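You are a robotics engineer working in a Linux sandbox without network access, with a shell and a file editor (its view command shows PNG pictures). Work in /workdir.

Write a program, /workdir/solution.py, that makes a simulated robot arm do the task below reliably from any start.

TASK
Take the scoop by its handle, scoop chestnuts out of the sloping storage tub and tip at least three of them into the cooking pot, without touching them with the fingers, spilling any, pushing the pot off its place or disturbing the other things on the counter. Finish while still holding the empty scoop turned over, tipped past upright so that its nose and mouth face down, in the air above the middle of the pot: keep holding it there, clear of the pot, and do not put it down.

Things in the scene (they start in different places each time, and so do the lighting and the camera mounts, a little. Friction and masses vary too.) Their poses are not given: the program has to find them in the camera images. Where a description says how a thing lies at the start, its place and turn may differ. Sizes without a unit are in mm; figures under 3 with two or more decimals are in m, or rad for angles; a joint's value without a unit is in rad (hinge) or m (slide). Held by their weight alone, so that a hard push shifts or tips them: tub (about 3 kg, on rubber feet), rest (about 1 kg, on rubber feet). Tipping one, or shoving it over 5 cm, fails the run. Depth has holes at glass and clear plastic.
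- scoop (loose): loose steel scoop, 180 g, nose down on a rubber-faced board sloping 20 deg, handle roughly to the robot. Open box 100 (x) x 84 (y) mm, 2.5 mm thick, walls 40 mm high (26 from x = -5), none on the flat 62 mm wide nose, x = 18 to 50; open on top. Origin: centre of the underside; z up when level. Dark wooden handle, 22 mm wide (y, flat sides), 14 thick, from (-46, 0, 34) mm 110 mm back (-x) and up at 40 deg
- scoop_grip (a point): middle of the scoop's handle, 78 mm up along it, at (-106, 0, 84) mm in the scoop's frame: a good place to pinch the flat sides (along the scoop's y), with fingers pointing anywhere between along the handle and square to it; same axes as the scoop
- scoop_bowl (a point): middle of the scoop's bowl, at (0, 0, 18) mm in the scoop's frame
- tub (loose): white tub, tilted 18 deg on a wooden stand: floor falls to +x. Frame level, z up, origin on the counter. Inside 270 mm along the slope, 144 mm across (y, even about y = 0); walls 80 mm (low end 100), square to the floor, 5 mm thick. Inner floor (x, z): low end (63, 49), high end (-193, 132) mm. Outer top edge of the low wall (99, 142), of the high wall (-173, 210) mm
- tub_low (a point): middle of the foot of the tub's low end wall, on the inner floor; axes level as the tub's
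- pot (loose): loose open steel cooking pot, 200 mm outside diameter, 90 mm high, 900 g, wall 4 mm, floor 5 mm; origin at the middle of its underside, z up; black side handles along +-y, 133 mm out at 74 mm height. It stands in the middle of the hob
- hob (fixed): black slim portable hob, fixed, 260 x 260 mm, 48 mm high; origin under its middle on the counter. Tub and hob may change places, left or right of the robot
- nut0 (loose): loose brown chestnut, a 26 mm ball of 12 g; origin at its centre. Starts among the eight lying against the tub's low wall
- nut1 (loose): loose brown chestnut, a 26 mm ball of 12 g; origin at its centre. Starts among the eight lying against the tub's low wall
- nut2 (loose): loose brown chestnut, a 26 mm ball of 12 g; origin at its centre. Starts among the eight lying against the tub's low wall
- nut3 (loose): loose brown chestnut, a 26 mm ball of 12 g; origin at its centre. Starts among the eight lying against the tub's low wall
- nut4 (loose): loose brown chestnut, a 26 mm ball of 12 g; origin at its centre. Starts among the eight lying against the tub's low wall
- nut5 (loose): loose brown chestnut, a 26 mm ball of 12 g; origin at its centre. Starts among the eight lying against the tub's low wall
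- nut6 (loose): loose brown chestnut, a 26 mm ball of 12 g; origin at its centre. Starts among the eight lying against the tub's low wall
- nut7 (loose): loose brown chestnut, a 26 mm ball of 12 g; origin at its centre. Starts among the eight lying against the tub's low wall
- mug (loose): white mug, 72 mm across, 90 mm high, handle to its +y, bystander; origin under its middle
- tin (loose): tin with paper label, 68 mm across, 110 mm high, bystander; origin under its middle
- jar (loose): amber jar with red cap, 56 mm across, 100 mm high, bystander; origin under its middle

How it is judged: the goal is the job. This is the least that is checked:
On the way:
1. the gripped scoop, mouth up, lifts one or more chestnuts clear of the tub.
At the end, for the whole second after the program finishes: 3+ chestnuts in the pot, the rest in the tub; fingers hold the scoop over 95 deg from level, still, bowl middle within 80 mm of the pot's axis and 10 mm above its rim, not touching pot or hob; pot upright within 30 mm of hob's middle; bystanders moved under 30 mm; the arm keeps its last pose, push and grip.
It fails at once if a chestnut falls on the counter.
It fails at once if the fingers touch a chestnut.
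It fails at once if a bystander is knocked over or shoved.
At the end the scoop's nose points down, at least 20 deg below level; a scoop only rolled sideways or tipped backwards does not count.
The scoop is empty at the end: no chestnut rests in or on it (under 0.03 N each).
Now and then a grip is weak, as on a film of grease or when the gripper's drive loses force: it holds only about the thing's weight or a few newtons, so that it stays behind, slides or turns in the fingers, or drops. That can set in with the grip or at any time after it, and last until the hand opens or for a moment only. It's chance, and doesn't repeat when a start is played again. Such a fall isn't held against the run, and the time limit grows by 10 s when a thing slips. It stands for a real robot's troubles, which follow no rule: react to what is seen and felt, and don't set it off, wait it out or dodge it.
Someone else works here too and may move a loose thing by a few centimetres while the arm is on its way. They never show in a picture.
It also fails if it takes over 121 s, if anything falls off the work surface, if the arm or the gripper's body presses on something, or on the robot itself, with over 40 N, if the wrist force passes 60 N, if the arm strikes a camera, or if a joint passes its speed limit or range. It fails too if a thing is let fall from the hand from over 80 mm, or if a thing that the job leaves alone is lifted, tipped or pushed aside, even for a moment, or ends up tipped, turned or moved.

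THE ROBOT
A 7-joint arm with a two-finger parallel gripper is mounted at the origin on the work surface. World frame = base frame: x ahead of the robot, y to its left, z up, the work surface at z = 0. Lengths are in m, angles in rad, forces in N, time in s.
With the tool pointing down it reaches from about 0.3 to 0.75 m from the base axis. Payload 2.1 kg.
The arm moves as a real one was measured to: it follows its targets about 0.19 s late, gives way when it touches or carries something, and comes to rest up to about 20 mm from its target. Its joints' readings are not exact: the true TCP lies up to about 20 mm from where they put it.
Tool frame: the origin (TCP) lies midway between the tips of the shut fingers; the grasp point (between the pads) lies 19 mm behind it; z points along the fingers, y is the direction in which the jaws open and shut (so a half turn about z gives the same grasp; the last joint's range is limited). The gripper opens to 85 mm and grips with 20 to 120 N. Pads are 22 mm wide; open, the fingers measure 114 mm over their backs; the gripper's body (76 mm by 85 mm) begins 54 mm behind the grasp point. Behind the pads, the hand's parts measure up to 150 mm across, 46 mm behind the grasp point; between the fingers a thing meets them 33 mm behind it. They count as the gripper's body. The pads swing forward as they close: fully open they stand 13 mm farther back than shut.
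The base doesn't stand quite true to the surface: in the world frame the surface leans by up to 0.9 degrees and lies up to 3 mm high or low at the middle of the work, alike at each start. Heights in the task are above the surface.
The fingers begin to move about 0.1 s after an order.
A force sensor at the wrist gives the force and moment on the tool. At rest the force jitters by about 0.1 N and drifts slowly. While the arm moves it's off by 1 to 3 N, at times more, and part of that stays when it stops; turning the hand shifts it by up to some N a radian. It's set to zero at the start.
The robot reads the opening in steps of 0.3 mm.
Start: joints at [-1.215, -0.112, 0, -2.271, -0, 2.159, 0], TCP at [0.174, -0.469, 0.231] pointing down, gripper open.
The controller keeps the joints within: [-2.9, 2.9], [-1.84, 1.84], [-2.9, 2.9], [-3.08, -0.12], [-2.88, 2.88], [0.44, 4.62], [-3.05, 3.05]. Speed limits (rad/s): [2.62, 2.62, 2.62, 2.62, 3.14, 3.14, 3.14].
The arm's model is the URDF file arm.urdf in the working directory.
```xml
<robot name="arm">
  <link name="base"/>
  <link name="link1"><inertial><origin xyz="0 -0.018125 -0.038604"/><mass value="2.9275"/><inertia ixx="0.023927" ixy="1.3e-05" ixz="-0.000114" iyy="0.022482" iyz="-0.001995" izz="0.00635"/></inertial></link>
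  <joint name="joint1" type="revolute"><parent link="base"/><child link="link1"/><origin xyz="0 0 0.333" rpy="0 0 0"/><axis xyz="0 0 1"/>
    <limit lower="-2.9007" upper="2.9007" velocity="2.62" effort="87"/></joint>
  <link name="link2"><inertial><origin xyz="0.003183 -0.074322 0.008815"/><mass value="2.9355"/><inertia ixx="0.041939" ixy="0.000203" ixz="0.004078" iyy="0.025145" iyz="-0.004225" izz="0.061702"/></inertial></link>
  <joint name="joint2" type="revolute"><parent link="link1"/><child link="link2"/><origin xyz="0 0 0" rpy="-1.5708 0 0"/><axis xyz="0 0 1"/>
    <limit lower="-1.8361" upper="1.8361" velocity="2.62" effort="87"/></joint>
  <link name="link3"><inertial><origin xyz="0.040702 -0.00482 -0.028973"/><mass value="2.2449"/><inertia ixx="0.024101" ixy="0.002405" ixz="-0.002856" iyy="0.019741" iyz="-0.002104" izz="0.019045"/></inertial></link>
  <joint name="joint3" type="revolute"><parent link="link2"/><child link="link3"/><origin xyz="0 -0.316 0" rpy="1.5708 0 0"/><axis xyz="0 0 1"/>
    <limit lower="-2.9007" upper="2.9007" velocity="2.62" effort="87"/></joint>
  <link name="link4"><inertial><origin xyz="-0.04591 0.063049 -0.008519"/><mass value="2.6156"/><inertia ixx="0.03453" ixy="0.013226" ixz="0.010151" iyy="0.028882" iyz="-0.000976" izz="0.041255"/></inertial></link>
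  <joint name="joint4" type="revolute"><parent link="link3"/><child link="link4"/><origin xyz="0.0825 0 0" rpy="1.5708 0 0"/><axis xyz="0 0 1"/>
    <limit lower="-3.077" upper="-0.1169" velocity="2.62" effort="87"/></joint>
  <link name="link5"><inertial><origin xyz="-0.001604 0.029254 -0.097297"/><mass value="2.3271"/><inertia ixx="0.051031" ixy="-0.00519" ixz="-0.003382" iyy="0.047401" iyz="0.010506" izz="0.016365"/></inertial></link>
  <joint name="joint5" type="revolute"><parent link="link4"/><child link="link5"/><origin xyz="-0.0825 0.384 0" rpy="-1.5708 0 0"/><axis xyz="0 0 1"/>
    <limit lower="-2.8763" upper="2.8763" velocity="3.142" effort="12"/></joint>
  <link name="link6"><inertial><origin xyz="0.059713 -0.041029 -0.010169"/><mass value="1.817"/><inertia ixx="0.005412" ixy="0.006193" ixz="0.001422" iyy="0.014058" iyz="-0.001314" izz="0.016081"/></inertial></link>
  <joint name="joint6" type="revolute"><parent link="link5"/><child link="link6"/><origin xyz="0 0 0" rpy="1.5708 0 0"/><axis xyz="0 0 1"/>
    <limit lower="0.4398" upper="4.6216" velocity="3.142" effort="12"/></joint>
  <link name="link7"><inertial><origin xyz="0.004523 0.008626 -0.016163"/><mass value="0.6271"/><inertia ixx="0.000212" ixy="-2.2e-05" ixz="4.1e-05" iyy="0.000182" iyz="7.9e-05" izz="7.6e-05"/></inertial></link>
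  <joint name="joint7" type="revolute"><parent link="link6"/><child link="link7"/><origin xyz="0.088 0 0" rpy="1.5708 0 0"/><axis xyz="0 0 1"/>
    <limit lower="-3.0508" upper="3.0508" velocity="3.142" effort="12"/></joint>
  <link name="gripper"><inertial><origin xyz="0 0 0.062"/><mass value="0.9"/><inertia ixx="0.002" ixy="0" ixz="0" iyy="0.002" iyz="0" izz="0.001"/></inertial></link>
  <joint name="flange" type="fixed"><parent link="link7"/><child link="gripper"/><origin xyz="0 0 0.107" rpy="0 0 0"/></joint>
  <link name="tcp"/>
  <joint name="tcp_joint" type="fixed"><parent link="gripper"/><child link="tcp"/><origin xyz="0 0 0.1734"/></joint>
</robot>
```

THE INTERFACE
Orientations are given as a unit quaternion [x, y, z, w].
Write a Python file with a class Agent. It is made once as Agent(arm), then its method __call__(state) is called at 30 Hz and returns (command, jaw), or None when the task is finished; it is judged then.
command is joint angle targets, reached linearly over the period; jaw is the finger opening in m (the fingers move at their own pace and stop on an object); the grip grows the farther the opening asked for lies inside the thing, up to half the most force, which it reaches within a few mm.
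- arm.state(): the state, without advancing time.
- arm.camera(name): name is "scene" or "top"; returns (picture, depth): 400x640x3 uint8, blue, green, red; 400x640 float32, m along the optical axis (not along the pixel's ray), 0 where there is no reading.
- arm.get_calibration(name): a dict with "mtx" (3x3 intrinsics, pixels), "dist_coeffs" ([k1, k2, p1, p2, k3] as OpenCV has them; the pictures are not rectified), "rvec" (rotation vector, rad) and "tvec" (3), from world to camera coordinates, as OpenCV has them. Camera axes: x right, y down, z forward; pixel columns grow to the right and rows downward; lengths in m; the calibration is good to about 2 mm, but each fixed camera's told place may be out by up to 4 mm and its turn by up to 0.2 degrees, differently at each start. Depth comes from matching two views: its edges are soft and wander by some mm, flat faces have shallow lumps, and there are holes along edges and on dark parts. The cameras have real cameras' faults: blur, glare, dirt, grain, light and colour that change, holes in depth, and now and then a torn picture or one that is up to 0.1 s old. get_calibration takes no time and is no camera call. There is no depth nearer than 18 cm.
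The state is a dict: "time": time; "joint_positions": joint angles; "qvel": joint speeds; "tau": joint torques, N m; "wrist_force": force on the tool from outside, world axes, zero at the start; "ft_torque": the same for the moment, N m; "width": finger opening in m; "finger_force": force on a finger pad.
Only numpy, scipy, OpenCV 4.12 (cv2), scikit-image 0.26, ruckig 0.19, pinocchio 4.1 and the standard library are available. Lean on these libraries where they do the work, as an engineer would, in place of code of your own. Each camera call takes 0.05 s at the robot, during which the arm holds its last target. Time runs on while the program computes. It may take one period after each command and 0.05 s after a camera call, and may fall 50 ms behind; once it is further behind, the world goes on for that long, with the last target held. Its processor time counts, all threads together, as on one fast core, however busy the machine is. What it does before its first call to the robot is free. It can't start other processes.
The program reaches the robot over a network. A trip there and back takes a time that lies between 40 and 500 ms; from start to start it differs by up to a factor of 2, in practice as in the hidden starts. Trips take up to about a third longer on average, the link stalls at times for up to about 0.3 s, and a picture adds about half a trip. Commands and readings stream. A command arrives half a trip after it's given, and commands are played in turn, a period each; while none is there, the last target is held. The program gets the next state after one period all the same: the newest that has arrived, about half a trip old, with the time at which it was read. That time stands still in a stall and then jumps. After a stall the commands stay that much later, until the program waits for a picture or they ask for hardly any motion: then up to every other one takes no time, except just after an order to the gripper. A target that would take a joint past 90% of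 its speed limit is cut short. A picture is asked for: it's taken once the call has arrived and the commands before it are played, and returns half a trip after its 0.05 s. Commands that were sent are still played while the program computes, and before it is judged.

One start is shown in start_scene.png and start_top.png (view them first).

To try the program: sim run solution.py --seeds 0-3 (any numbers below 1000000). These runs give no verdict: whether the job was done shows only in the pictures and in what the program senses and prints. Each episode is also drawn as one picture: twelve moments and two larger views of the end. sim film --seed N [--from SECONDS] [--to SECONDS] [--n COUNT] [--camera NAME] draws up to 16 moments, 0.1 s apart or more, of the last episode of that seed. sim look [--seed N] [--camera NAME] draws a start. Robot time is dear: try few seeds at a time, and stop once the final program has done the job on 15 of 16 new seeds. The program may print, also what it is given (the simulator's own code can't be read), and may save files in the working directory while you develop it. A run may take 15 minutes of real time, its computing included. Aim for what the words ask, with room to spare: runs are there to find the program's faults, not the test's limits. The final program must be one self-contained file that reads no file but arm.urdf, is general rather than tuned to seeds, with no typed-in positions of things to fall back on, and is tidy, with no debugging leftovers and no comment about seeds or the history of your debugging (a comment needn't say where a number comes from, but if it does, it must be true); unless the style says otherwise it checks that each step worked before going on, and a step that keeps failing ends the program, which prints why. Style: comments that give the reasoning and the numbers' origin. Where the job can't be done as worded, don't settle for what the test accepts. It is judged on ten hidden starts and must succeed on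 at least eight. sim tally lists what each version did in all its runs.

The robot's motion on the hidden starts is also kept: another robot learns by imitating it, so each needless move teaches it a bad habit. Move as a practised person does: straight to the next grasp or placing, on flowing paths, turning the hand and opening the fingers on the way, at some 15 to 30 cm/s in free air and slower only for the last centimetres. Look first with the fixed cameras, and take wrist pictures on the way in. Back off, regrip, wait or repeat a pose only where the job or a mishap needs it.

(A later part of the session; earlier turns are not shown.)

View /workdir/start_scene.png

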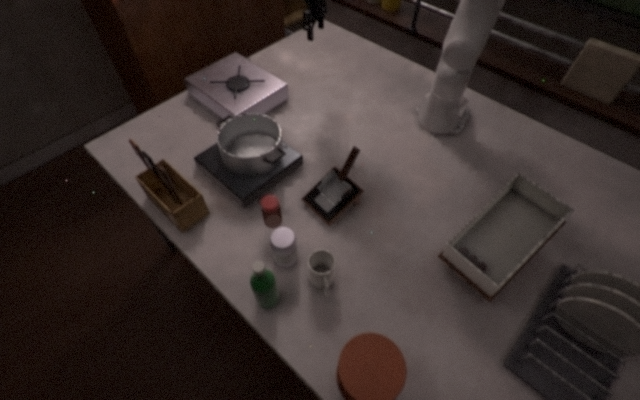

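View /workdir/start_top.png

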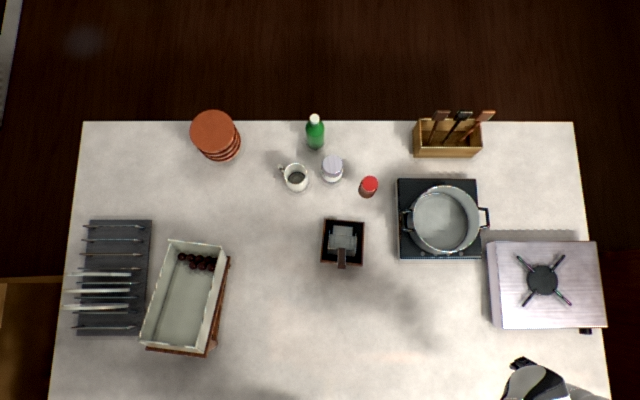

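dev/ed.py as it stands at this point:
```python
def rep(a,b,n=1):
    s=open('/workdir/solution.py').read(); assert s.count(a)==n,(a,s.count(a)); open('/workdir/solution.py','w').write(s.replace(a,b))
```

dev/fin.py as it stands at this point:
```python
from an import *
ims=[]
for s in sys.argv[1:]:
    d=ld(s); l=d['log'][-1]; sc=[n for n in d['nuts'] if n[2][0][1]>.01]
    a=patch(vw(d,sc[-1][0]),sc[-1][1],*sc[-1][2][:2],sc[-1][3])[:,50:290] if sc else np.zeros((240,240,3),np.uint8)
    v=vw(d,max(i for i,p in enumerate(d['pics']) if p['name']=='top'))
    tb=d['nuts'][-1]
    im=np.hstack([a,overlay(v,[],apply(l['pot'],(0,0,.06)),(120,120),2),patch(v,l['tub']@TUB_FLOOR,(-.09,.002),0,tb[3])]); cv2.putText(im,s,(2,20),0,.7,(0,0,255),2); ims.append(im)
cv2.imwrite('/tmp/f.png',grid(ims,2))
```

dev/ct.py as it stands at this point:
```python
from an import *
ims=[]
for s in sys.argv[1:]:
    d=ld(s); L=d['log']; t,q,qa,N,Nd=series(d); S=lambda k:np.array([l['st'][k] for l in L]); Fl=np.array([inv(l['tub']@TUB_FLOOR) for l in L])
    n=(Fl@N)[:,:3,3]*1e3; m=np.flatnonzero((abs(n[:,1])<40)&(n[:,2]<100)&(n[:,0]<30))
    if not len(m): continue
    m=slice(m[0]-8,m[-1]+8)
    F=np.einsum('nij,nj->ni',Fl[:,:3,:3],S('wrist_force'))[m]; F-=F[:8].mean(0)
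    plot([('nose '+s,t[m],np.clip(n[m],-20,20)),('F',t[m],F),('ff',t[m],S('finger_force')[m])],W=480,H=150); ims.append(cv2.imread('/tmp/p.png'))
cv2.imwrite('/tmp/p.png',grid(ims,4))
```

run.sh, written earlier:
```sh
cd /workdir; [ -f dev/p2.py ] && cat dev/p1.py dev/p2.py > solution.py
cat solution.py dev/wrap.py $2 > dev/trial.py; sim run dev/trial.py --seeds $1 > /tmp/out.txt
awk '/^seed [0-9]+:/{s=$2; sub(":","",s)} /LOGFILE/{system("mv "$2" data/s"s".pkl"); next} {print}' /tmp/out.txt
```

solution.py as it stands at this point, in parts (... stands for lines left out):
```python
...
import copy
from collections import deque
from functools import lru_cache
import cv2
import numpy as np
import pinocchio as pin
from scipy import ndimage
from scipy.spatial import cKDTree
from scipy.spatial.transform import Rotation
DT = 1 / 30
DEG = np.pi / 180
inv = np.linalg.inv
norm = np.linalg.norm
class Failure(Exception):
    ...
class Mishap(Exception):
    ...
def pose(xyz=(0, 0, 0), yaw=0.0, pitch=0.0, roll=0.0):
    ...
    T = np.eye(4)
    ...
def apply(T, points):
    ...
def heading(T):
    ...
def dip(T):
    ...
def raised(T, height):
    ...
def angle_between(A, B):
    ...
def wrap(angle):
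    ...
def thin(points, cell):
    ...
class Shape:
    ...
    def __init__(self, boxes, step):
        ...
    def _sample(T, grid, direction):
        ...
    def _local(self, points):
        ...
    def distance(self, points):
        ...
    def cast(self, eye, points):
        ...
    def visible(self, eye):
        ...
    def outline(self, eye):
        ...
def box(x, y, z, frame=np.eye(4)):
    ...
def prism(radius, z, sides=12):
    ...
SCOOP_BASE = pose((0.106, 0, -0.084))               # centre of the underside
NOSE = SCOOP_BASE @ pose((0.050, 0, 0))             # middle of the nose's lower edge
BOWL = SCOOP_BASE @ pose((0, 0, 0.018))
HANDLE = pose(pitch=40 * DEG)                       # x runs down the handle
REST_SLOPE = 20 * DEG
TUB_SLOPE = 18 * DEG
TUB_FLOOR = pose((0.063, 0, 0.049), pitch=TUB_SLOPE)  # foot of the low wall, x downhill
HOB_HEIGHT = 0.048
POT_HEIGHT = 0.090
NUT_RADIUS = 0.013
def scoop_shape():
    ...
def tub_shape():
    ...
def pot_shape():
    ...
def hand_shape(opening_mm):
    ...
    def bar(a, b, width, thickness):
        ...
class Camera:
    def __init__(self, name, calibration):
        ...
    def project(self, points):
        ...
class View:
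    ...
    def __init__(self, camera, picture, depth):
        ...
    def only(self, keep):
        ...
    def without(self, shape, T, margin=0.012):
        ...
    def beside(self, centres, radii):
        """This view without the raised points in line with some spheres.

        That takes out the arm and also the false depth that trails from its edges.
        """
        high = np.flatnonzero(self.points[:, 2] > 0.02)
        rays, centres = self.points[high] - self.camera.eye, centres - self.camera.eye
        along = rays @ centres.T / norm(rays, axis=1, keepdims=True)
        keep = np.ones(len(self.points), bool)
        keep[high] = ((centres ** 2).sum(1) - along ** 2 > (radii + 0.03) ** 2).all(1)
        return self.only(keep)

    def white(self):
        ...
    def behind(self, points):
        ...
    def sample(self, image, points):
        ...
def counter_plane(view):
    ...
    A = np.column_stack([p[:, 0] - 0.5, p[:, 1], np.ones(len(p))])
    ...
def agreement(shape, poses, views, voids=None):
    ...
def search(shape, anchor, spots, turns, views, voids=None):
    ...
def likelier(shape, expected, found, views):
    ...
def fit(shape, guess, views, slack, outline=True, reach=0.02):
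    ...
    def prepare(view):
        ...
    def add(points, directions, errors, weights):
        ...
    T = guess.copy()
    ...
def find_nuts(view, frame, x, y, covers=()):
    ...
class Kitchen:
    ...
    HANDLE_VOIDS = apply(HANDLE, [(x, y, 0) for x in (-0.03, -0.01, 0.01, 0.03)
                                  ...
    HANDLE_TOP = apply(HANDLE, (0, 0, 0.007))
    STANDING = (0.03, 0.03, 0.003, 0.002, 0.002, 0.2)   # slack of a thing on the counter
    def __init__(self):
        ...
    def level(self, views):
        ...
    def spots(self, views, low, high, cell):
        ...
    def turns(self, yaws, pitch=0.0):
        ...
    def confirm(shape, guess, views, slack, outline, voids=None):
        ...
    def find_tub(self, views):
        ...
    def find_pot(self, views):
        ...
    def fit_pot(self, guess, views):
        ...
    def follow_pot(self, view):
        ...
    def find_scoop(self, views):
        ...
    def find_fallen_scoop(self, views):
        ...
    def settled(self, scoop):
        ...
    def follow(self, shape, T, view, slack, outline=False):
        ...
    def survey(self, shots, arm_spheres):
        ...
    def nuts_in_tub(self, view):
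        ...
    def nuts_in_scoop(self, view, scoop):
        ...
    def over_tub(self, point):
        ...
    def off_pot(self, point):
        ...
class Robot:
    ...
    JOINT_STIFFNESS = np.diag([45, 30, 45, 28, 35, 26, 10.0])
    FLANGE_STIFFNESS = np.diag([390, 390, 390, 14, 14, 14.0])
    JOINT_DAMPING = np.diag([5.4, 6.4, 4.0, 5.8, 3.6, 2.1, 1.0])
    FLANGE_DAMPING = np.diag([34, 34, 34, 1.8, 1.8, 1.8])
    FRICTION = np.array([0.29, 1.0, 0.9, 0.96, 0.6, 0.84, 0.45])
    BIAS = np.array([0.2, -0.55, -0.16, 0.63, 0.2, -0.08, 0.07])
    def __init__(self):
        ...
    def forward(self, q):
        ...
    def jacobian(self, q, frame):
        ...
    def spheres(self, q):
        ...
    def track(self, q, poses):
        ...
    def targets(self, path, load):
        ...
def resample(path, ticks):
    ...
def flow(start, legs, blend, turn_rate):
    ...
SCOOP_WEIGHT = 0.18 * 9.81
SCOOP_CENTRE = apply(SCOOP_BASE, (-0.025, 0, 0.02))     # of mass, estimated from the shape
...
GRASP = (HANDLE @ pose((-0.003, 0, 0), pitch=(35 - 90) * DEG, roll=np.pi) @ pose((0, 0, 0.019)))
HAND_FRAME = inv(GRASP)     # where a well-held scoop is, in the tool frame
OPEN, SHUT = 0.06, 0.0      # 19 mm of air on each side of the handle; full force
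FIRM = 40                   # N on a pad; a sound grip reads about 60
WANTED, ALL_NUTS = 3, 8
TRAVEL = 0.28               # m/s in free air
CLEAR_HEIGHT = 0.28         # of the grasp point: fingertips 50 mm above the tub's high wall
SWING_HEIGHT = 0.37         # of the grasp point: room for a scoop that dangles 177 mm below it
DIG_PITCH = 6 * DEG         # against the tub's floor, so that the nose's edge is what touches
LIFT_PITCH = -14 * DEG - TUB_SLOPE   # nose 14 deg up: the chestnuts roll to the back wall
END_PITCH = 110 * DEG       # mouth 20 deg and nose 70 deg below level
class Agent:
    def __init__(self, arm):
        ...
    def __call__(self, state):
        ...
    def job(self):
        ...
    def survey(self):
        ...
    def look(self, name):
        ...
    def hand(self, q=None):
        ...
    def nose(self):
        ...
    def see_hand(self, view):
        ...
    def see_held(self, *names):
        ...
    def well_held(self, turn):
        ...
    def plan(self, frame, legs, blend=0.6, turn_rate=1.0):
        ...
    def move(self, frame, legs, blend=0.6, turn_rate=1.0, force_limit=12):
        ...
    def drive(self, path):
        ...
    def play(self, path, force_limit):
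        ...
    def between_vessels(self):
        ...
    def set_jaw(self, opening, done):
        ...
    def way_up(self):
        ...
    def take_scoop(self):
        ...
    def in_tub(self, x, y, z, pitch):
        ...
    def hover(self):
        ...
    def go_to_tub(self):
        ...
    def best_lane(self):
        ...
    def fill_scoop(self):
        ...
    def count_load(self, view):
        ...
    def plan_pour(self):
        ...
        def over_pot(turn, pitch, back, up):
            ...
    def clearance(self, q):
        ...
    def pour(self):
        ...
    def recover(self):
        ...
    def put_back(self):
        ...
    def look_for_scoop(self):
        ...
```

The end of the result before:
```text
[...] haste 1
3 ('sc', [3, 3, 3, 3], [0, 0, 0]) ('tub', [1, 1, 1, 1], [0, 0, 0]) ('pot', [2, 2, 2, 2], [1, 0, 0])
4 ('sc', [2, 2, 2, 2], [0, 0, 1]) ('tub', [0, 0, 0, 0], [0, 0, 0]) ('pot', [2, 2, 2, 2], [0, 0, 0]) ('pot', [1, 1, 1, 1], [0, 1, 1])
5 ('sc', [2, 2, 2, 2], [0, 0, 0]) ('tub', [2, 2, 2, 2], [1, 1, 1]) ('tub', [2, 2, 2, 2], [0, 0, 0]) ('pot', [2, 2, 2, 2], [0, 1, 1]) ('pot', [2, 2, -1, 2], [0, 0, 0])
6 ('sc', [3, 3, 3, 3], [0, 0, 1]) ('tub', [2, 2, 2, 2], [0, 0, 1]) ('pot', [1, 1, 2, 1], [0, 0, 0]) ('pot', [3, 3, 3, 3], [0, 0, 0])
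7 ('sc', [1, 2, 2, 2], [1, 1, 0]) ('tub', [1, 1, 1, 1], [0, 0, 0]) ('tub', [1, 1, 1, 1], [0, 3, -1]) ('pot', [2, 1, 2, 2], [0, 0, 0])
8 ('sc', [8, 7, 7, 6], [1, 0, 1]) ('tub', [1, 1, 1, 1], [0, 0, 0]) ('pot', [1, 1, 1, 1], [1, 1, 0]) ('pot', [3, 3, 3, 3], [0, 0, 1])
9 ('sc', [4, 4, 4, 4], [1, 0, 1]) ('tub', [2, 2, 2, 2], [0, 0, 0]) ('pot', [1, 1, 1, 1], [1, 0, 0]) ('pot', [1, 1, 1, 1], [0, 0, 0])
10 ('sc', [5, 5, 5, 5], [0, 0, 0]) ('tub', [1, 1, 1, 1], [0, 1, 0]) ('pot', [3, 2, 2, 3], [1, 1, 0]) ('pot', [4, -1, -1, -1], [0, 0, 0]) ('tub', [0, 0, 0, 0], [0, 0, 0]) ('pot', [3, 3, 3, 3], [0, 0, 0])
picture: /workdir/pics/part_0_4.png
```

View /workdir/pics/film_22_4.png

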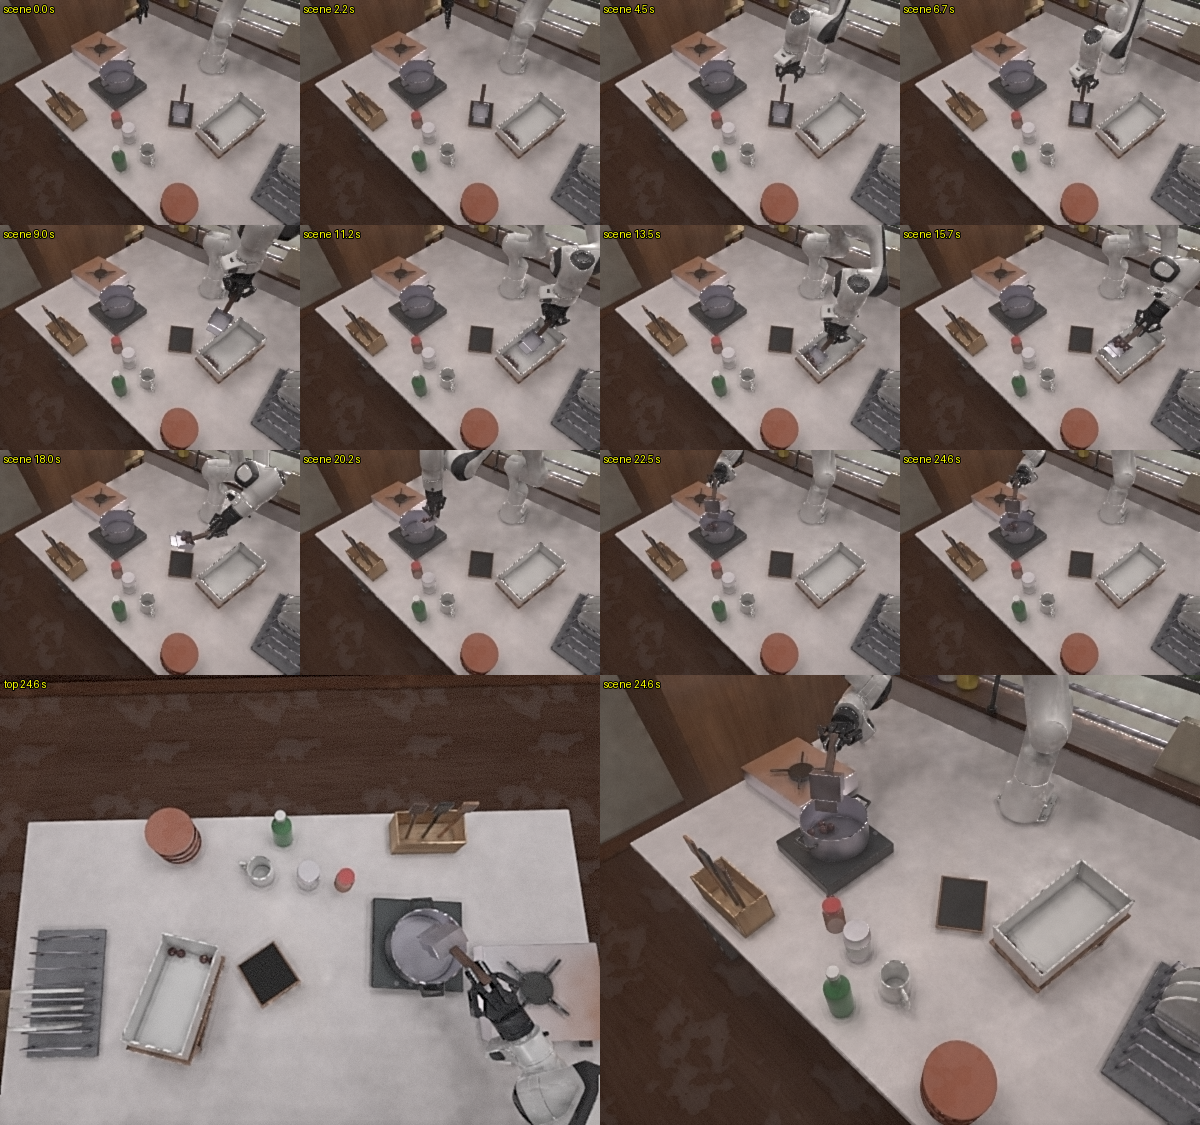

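```bash
cd /workdir/dev; export OMP_NUM_THREADS=1 OPENBLAS_NUM_THREADS=1; python - <<'E'
from ed import rep
rep('''        along = rays @ centres.T / norm(rays, axis=1, keepdims=True)
        keep = np.ones(len(self.points), bool)
        keep[high] = ((centres ** 2).sum(1) - along ** 2 > (radii + 0.03) ** 2).all(1)
''','''        length = norm(rays, axis=1, keepdims=True)
        along = rays @ centres.T / length
        miss = (centres ** 2).sum(1) - along ** 2 + np.maximum(along - length, 0) ** 2
        keep = np.ones(len(self.points), bool)
        keep[high] = (miss > (radii + 0.03) ** 2).all(1)
''')
rep("raised points in line with some spheres","raised points in or behind some spheres")
E
cd ..; bash dev/run.sh 3,7,11-20 | grep -v drawn; S="3 7 $(seq 11 20)"; python dev/fin.py $S; python dev/ct.py $S
```

View /tmp/f.png

```text
seed 3: ran (17.31 s, 0.9 s of it while the program computed)
  peaks (forces smoothed over 0.04 s; joint_speed as a share of its limit): {'wrist_N': 11.96, 'joint_speed': 0.28}
  printed:
    hand [-2.2  6.1 -2.9]
    9.8 scene hand [ 0.1  8.2 -2. ] held [3.5 5.4 1.4] [ 0.3 -0.9  0. ] sc 0.67 dip 22 offpot 494 ff 58
    15.7 top hand [-3.3  6.7  0.6] held [ 7.4  2.3 -0.6] [-0.1  0.4 -0. ] sc 0.71 dip -13 offpot 499 ff 67
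    load 3 lane -0.014
    Stopped: there is no free way to turn the scoop over the pot
seed 7: ran (17.63 s, 0.99 s of it while the program computed)
  peaks (forces smoothed over 0.04 s; joint_speed as a share of its limit): {'wrist_N': 5.83, 'joint_speed': 0.36}
  printed:
    hand [-5.7  9.  -2.5]
    10.1 scene hand [-4.2 11.4 -1.2] held [3.8 3.9 3.7] [0.5 0.4 0.6] sc 0.57 dip 24 offpot 571 ff 58
    16.0 top hand [-4.1  9.2 -2.4] held [1.7 1.6 3.8] [ 0.8  1.6 -0.2] sc 0.50 dip -13 offpot 592 ff 62
    load 4 lane -0.012
    Stopped: there is no free way to turn the scoop over the pot
seed 11: ran (51.03 s, 1.86 s of it while the program computed)
  peaks (forces smoothed over 0.04 s; joint_speed as a share of its limit): {'wrist_N': 14.18, 'joint_speed': 0.26}
  printed:
    hand [-2.8  5.2 -4.4]
    10.8 scene hand [-5.   0.2 -1.2] held [-2.8 -3.9 -2.4] [-0.1 -0.4 -0.1] sc 0.67 dip 23 offpot 526 ff 59
    16.7 top hand [-2.1 -7.7 -2.6] held [ 2.1 -1.  -1.5] [ 0.   1.1 -0.4] sc 0.70 dip -13 offpot 502 ff 65
    load 0 lane 0.000
    17.3 scene hand [-4.6 -7.1 -0.7] held [ 2.8 -5.2 -4.5] [-0.   0.7 -0.6] sc 0.57 dip -13 offpot 498 ff 65
    load 2 lane 0.000
    24.8 top hand [-2.7 -8.5 -2.7] held [ 2.7 -1.7 -1.3] [ 0.1  2.  -0.7] sc 0.70 dip -13 offpot 511 ff 67
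    load 0 lane 0.000
    25.4 scene hand [-4.3 -7.  -1.7] held [ 2.3 -4.1 -3. ] [ 0.3  1.4 -0.9] sc 0.54 dip -14 offpot 510 ff 67
    load 2 lane 0.000
    32.8 top hand [-3.4 -8.  -3.1] held [ 3.2 -1.6 -5.5] [ 0.2  1.8 -1. ] sc 0.59 dip -14 offpot 510 ff 69
    load 0 lane 0.000
    33.3 scene hand [-4.4 -7.  -1.5] held [ 1.3 -3.8 -4.8] [ 0.4  1.4 -1. ] sc 0.60 dip -15 offpot 510 ff 69
    load 2 lane 0.000
    40.8 top hand [-2.5 -8.6 -2.1] held [-0.7 -1.3 -5. ] [ 0.3  1.6 -1.1] sc 0.65 dip -14 offpot 511 ff 72
    load 0 lane 0.000
    41.3 scene hand [-4.4 -7.3 -2. ] held [ 1.4 -4.1 -3.4] [ 0.3  3.1 -1.1] sc 0.70 dip -13 offpot 508 ff 72
    load 2 lane 0.000
    48.9 top hand [-3.  -7.7 -2.3] held [ 0.4 -3.7 -4.3] [ 0.1  3.9 -1.6] sc 0.74 dip -14 offpot 508 ff 73
    load 0 lane 0.000
    49.4 scene hand [-4.8 -7.  -1.1] held [ 1.6 -2.9 -4.8] [-0.   3.6 -1.8] sc 0.70 dip -14 offpot 509 ff 73
    load 2 lane 0.000
    Stopped: the scoop keeps coming up with too few chestnuts
seed 12: ran (17.11 s, 1.01 s of it while the program computed)
  peaks (forces smoothed over 0.04 s; joint_speed as a share of its limit): {'wrist_N': 13.75, 'joint_speed': 0.46}
  printed:
    hand [ 0.2  6.7 -1.3]
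    9.7 scene hand [ 2.5 10.8 -3.2] held [4.1 5.8 4.8] [ 0.3 -2.2  0.3] sc 0.56 dip 21 offpot 624 ff 58
    15.5 top hand [ 1.2 10.7 -3.3] held [8.7 1.7 5.4] [0.3 0.9 0.5] sc 0.70 dip -12 offpot 644 ff 67
    load 3 lane -0.012
    Stopped: there is no free way to turn the scoop over the pot
seed 13: ran (25.16 s, 1.05 s of it while the program computed)
  peaks (forces smoothed over 0.04 s; joint_speed as a share of its limit): {'wrist_N': 8.7, 'joint_speed': 0.43}
  printed:
    hand [-8.2  6.8 -1.8]
    10.4 scene hand [-5.1  9.2  0.7] held [1.  3.2 0.2] [ 0.6 -0.5  1.1] sc 0.54 dip 23 offpot 457 ff 59
    16.4 top hand [-6.5  6.6 -2.5] held [ 4.5 -2.  -7. ] [-1.1 -4.8 -0.9] sc 0.42 dip -19 offpot 496 ff 59
    load 4 lane -0.008
    pour clear 0.076 188 [ 1.09  0.53 -0.07 -1.9  -1.51  1.34 -0.73]
    23.6 top hand [-8.6 -0.9 -7.1] held [-1.3  5.5  2.1] [-0.5 -3.5 -0.1] sc 0.78 dip 111 offpot 18 ff 59
    Done: 4 chestnuts tipped into the pot.
seed 14: ran (17.94 s, 1.01 s of it while the program computed)
  peaks (forces smoothed over 0.04 s; joint_speed as a share of its limit): {'wrist_N': 8.1, 'joint_speed': 0.26}
  printed:
    hand [-3.7  9.3 -2.7]
    10.5 scene hand [-3.7  9.3 -2.7] UNSEEN held [12.2  6.6  3.7] [ 0.3 -1.8 -0. ] sc 0.61 dip 21 offpot 609 ff 58
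    16.3 top hand [ 1.9 12.8 -1.1] held [11.6 -0.6 -1. ] [ 0.5 -4.7 -0.3] sc 0.62 dip -18 offpot 612 ff 59
    load 3 lane -0.014
    Stopped: there is no free way to turn the scoop over the pot
seed 15: ran (25.8 s, 1.15 s of it while the program computed)
  peaks (forces smoothed over 0.04 s; joint_speed as a share of its limit): {'wrist_N': 5.42, 'joint_speed': 0.33}
  printed:
    hand [-3.1  9.6 -4.4]
    10.5 scene hand [-6.2  2.7 -1.8] held [-0.6 -2.3 -1.1] [-0.9  0.3  0.1] sc 0.85 dip 24 offpot 721 ff 59
    16.3 top hand [-8.1  1.1 -2.2] held [ 2.3 -1.  -3.7] [-1.   0.1  0.2] sc 0.63 dip -15 offpot 703 ff 63
    load 2 lane 0.006
    16.7 scene hand [-3.3 -1.7 -5. ] held [ 1.4 -5.9 -0.2] [-2.5 -0.5 -0.5] sc 0.64 dip -15 offpot 698 ff 63
    load 3 lane 0.006
    pour clear 0.064 208 [-1.1   0.49  0.05 -1.91  1.54  1.45  0.76]
    24.3 top hand [ 2.8  4.5 -0. ] held [-0.1  0.  -1.5] [-1.4  1.9  0.1] sc 0.69 dip 112 offpot 14 ff 63
    Done: 3 chestnuts tipped into the pot.
seed 16: ran (23.88 s, 1.08 s of it while the program computed)
  peaks (forces smoothed over 0.04 s; joint_speed as a share of its limit): {'wrist_N': 11.66, 'joint_speed': 0.33}
  printed:
    hand [-0.4 11.1 -2.9]
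    9.8 scene hand [ 0.4  8.1 -3. ] held [-3.4 -0.7  2.6] [-0.2  1.1 -0.1] sc 0.56 dip 24 offpot 473 ff 59
    15.6 top hand [-1.7  6.8 -1.4] held [ 8.3 -3.   8.6] [-0.   5.4 -0.7] sc 0.54 dip -10 offpot 440 ff 60
    load 4 lane -0.014
    pour clear 0.033 184 [-0.9  -0.12 -0.36 -2.58  1.5   1.58  0.67]
    22.4 top hand [ 7.2 10.2  2.1] held [-2.4  1.7  3.9] [-0.5  3.1  0.1] sc 0.74 dip 107 offpot 10 ff 66
    Done: 4 chestnuts tipped into the pot.
seed 17: ran (17.6 s, 0.92 s of it while the program computed)
  peaks (forces smoothed over 0.04 s; joint_speed as a share of its limit): {'wrist_N': 6.36, 'joint_speed': 0.34}
  printed:
    hand [-3.6  6.8 -2.1]
    10.2 scene hand [-3.9  4.7 -1.8] held [-4.  -3.4  2.8] [-1.3  2.4 -0.1] sc 0.73 dip 26 offpot 553 ff 58
    16.0 top hand [-1.5 -0.7 -1.8] held [-1.6 -0.6 -3.6] [-0.4 -1.9  0.4] sc 0.44 dip -19 offpot 557 ff 59
    load 4 lane -0.014
    Stopped: there is no free way to turn the scoop over the pot
seed 18: ran (18.22 s, 1.07 s of it while the program computed)
  peaks (forces smoothed over 0.04 s; joint_speed as a share of its limit): {'wrist_N': 9.57, 'joint_speed': 0.37}
  printed:
    hand [-1.9  9.6 -2.3]
    At 7.1 s: the grip went weak.
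    7.5 scene hand [-0.1  9.  -4.4] held [-0.1  6.1 -2. ] [ 0.3  0.4 -0.1] sc 0.71 dip 20 offpot 267 ff 61
    10.9 scene hand [ 2.4 15.  -4.4] held [ 0.9  5.7 -3.7] [ 0.9 -0.3  0.2] sc 0.44 dip 23 offpot 559 ff 61
    16.6 top hand [ 4.5 14.6 -4.5] held [ 4.4  2.8 -2. ] [ 1.   1.  -0.1] sc 0.44 dip -13 offpot 581 ff 62
    load 5 lane -0.012
    Stopped: there is no free way to turn the scoop over the pot
seed 19: ran (25.81 s, 1.05 s of it while the program computed)
  peaks (forces smoothed over 0.04 s; joint_speed as a share of its limit): {'wrist_N': 9.3, 'joint_speed': 0.47}
  printed:
    hand [-6.7  7.4  0.2]
    10.8 scene hand [-2.2  9.6 -1.7] held [2.5 6.5 4.4] [0.7 1.  0. ] sc 0.53 dip 25 offpot 625 ff 59
    16.6 top hand [-3.9  7.1 -5.2] held [ 5.5  1.7 -0.5] [-1.1 -2.3 -1.1] sc 0.36 dip -17 offpot 687 ff 59
    load 4 lane -0.012
    pour clear 0.048 212 [ 1.3   0.42  0.04 -2.03 -1.48  1.31 -0.7 ]
    24.3 top hand [-8.9 -5.  -6.2] held [0.8 4.  2. ] [ 0.  -3.5  0.3] sc 0.65 dip 108 offpot 20 ff 60
    Done: 4 chestnuts tipped into the pot.
seed 20: ran (17.3 s, 0.92 s of it while the program computed)
  peaks (forces smoothed over 0.04 s; joint_speed as a share of its limit): {'wrist_N': 7.96, 'joint_speed': 0.28}
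  printed:
    hand [-3.9  8.6 -3.4]
    9.9 scene hand [-1.9  9.  -5.1] held [2.6 6.  4.7] [-0.  -0.6  0.1] sc 0.49 dip 23 offpot 659 ff 58
    15.7 top hand [-1.3  9.6  1.2] held [ 5.1  0.9 -0.6] [ 0.3 -2.   0.9] sc 0.49 dip -16 offpot 679 ff 59
    load 4 lane -0.014
    Stopped: there is no free way to turn the scoop over the pot
12 run
```

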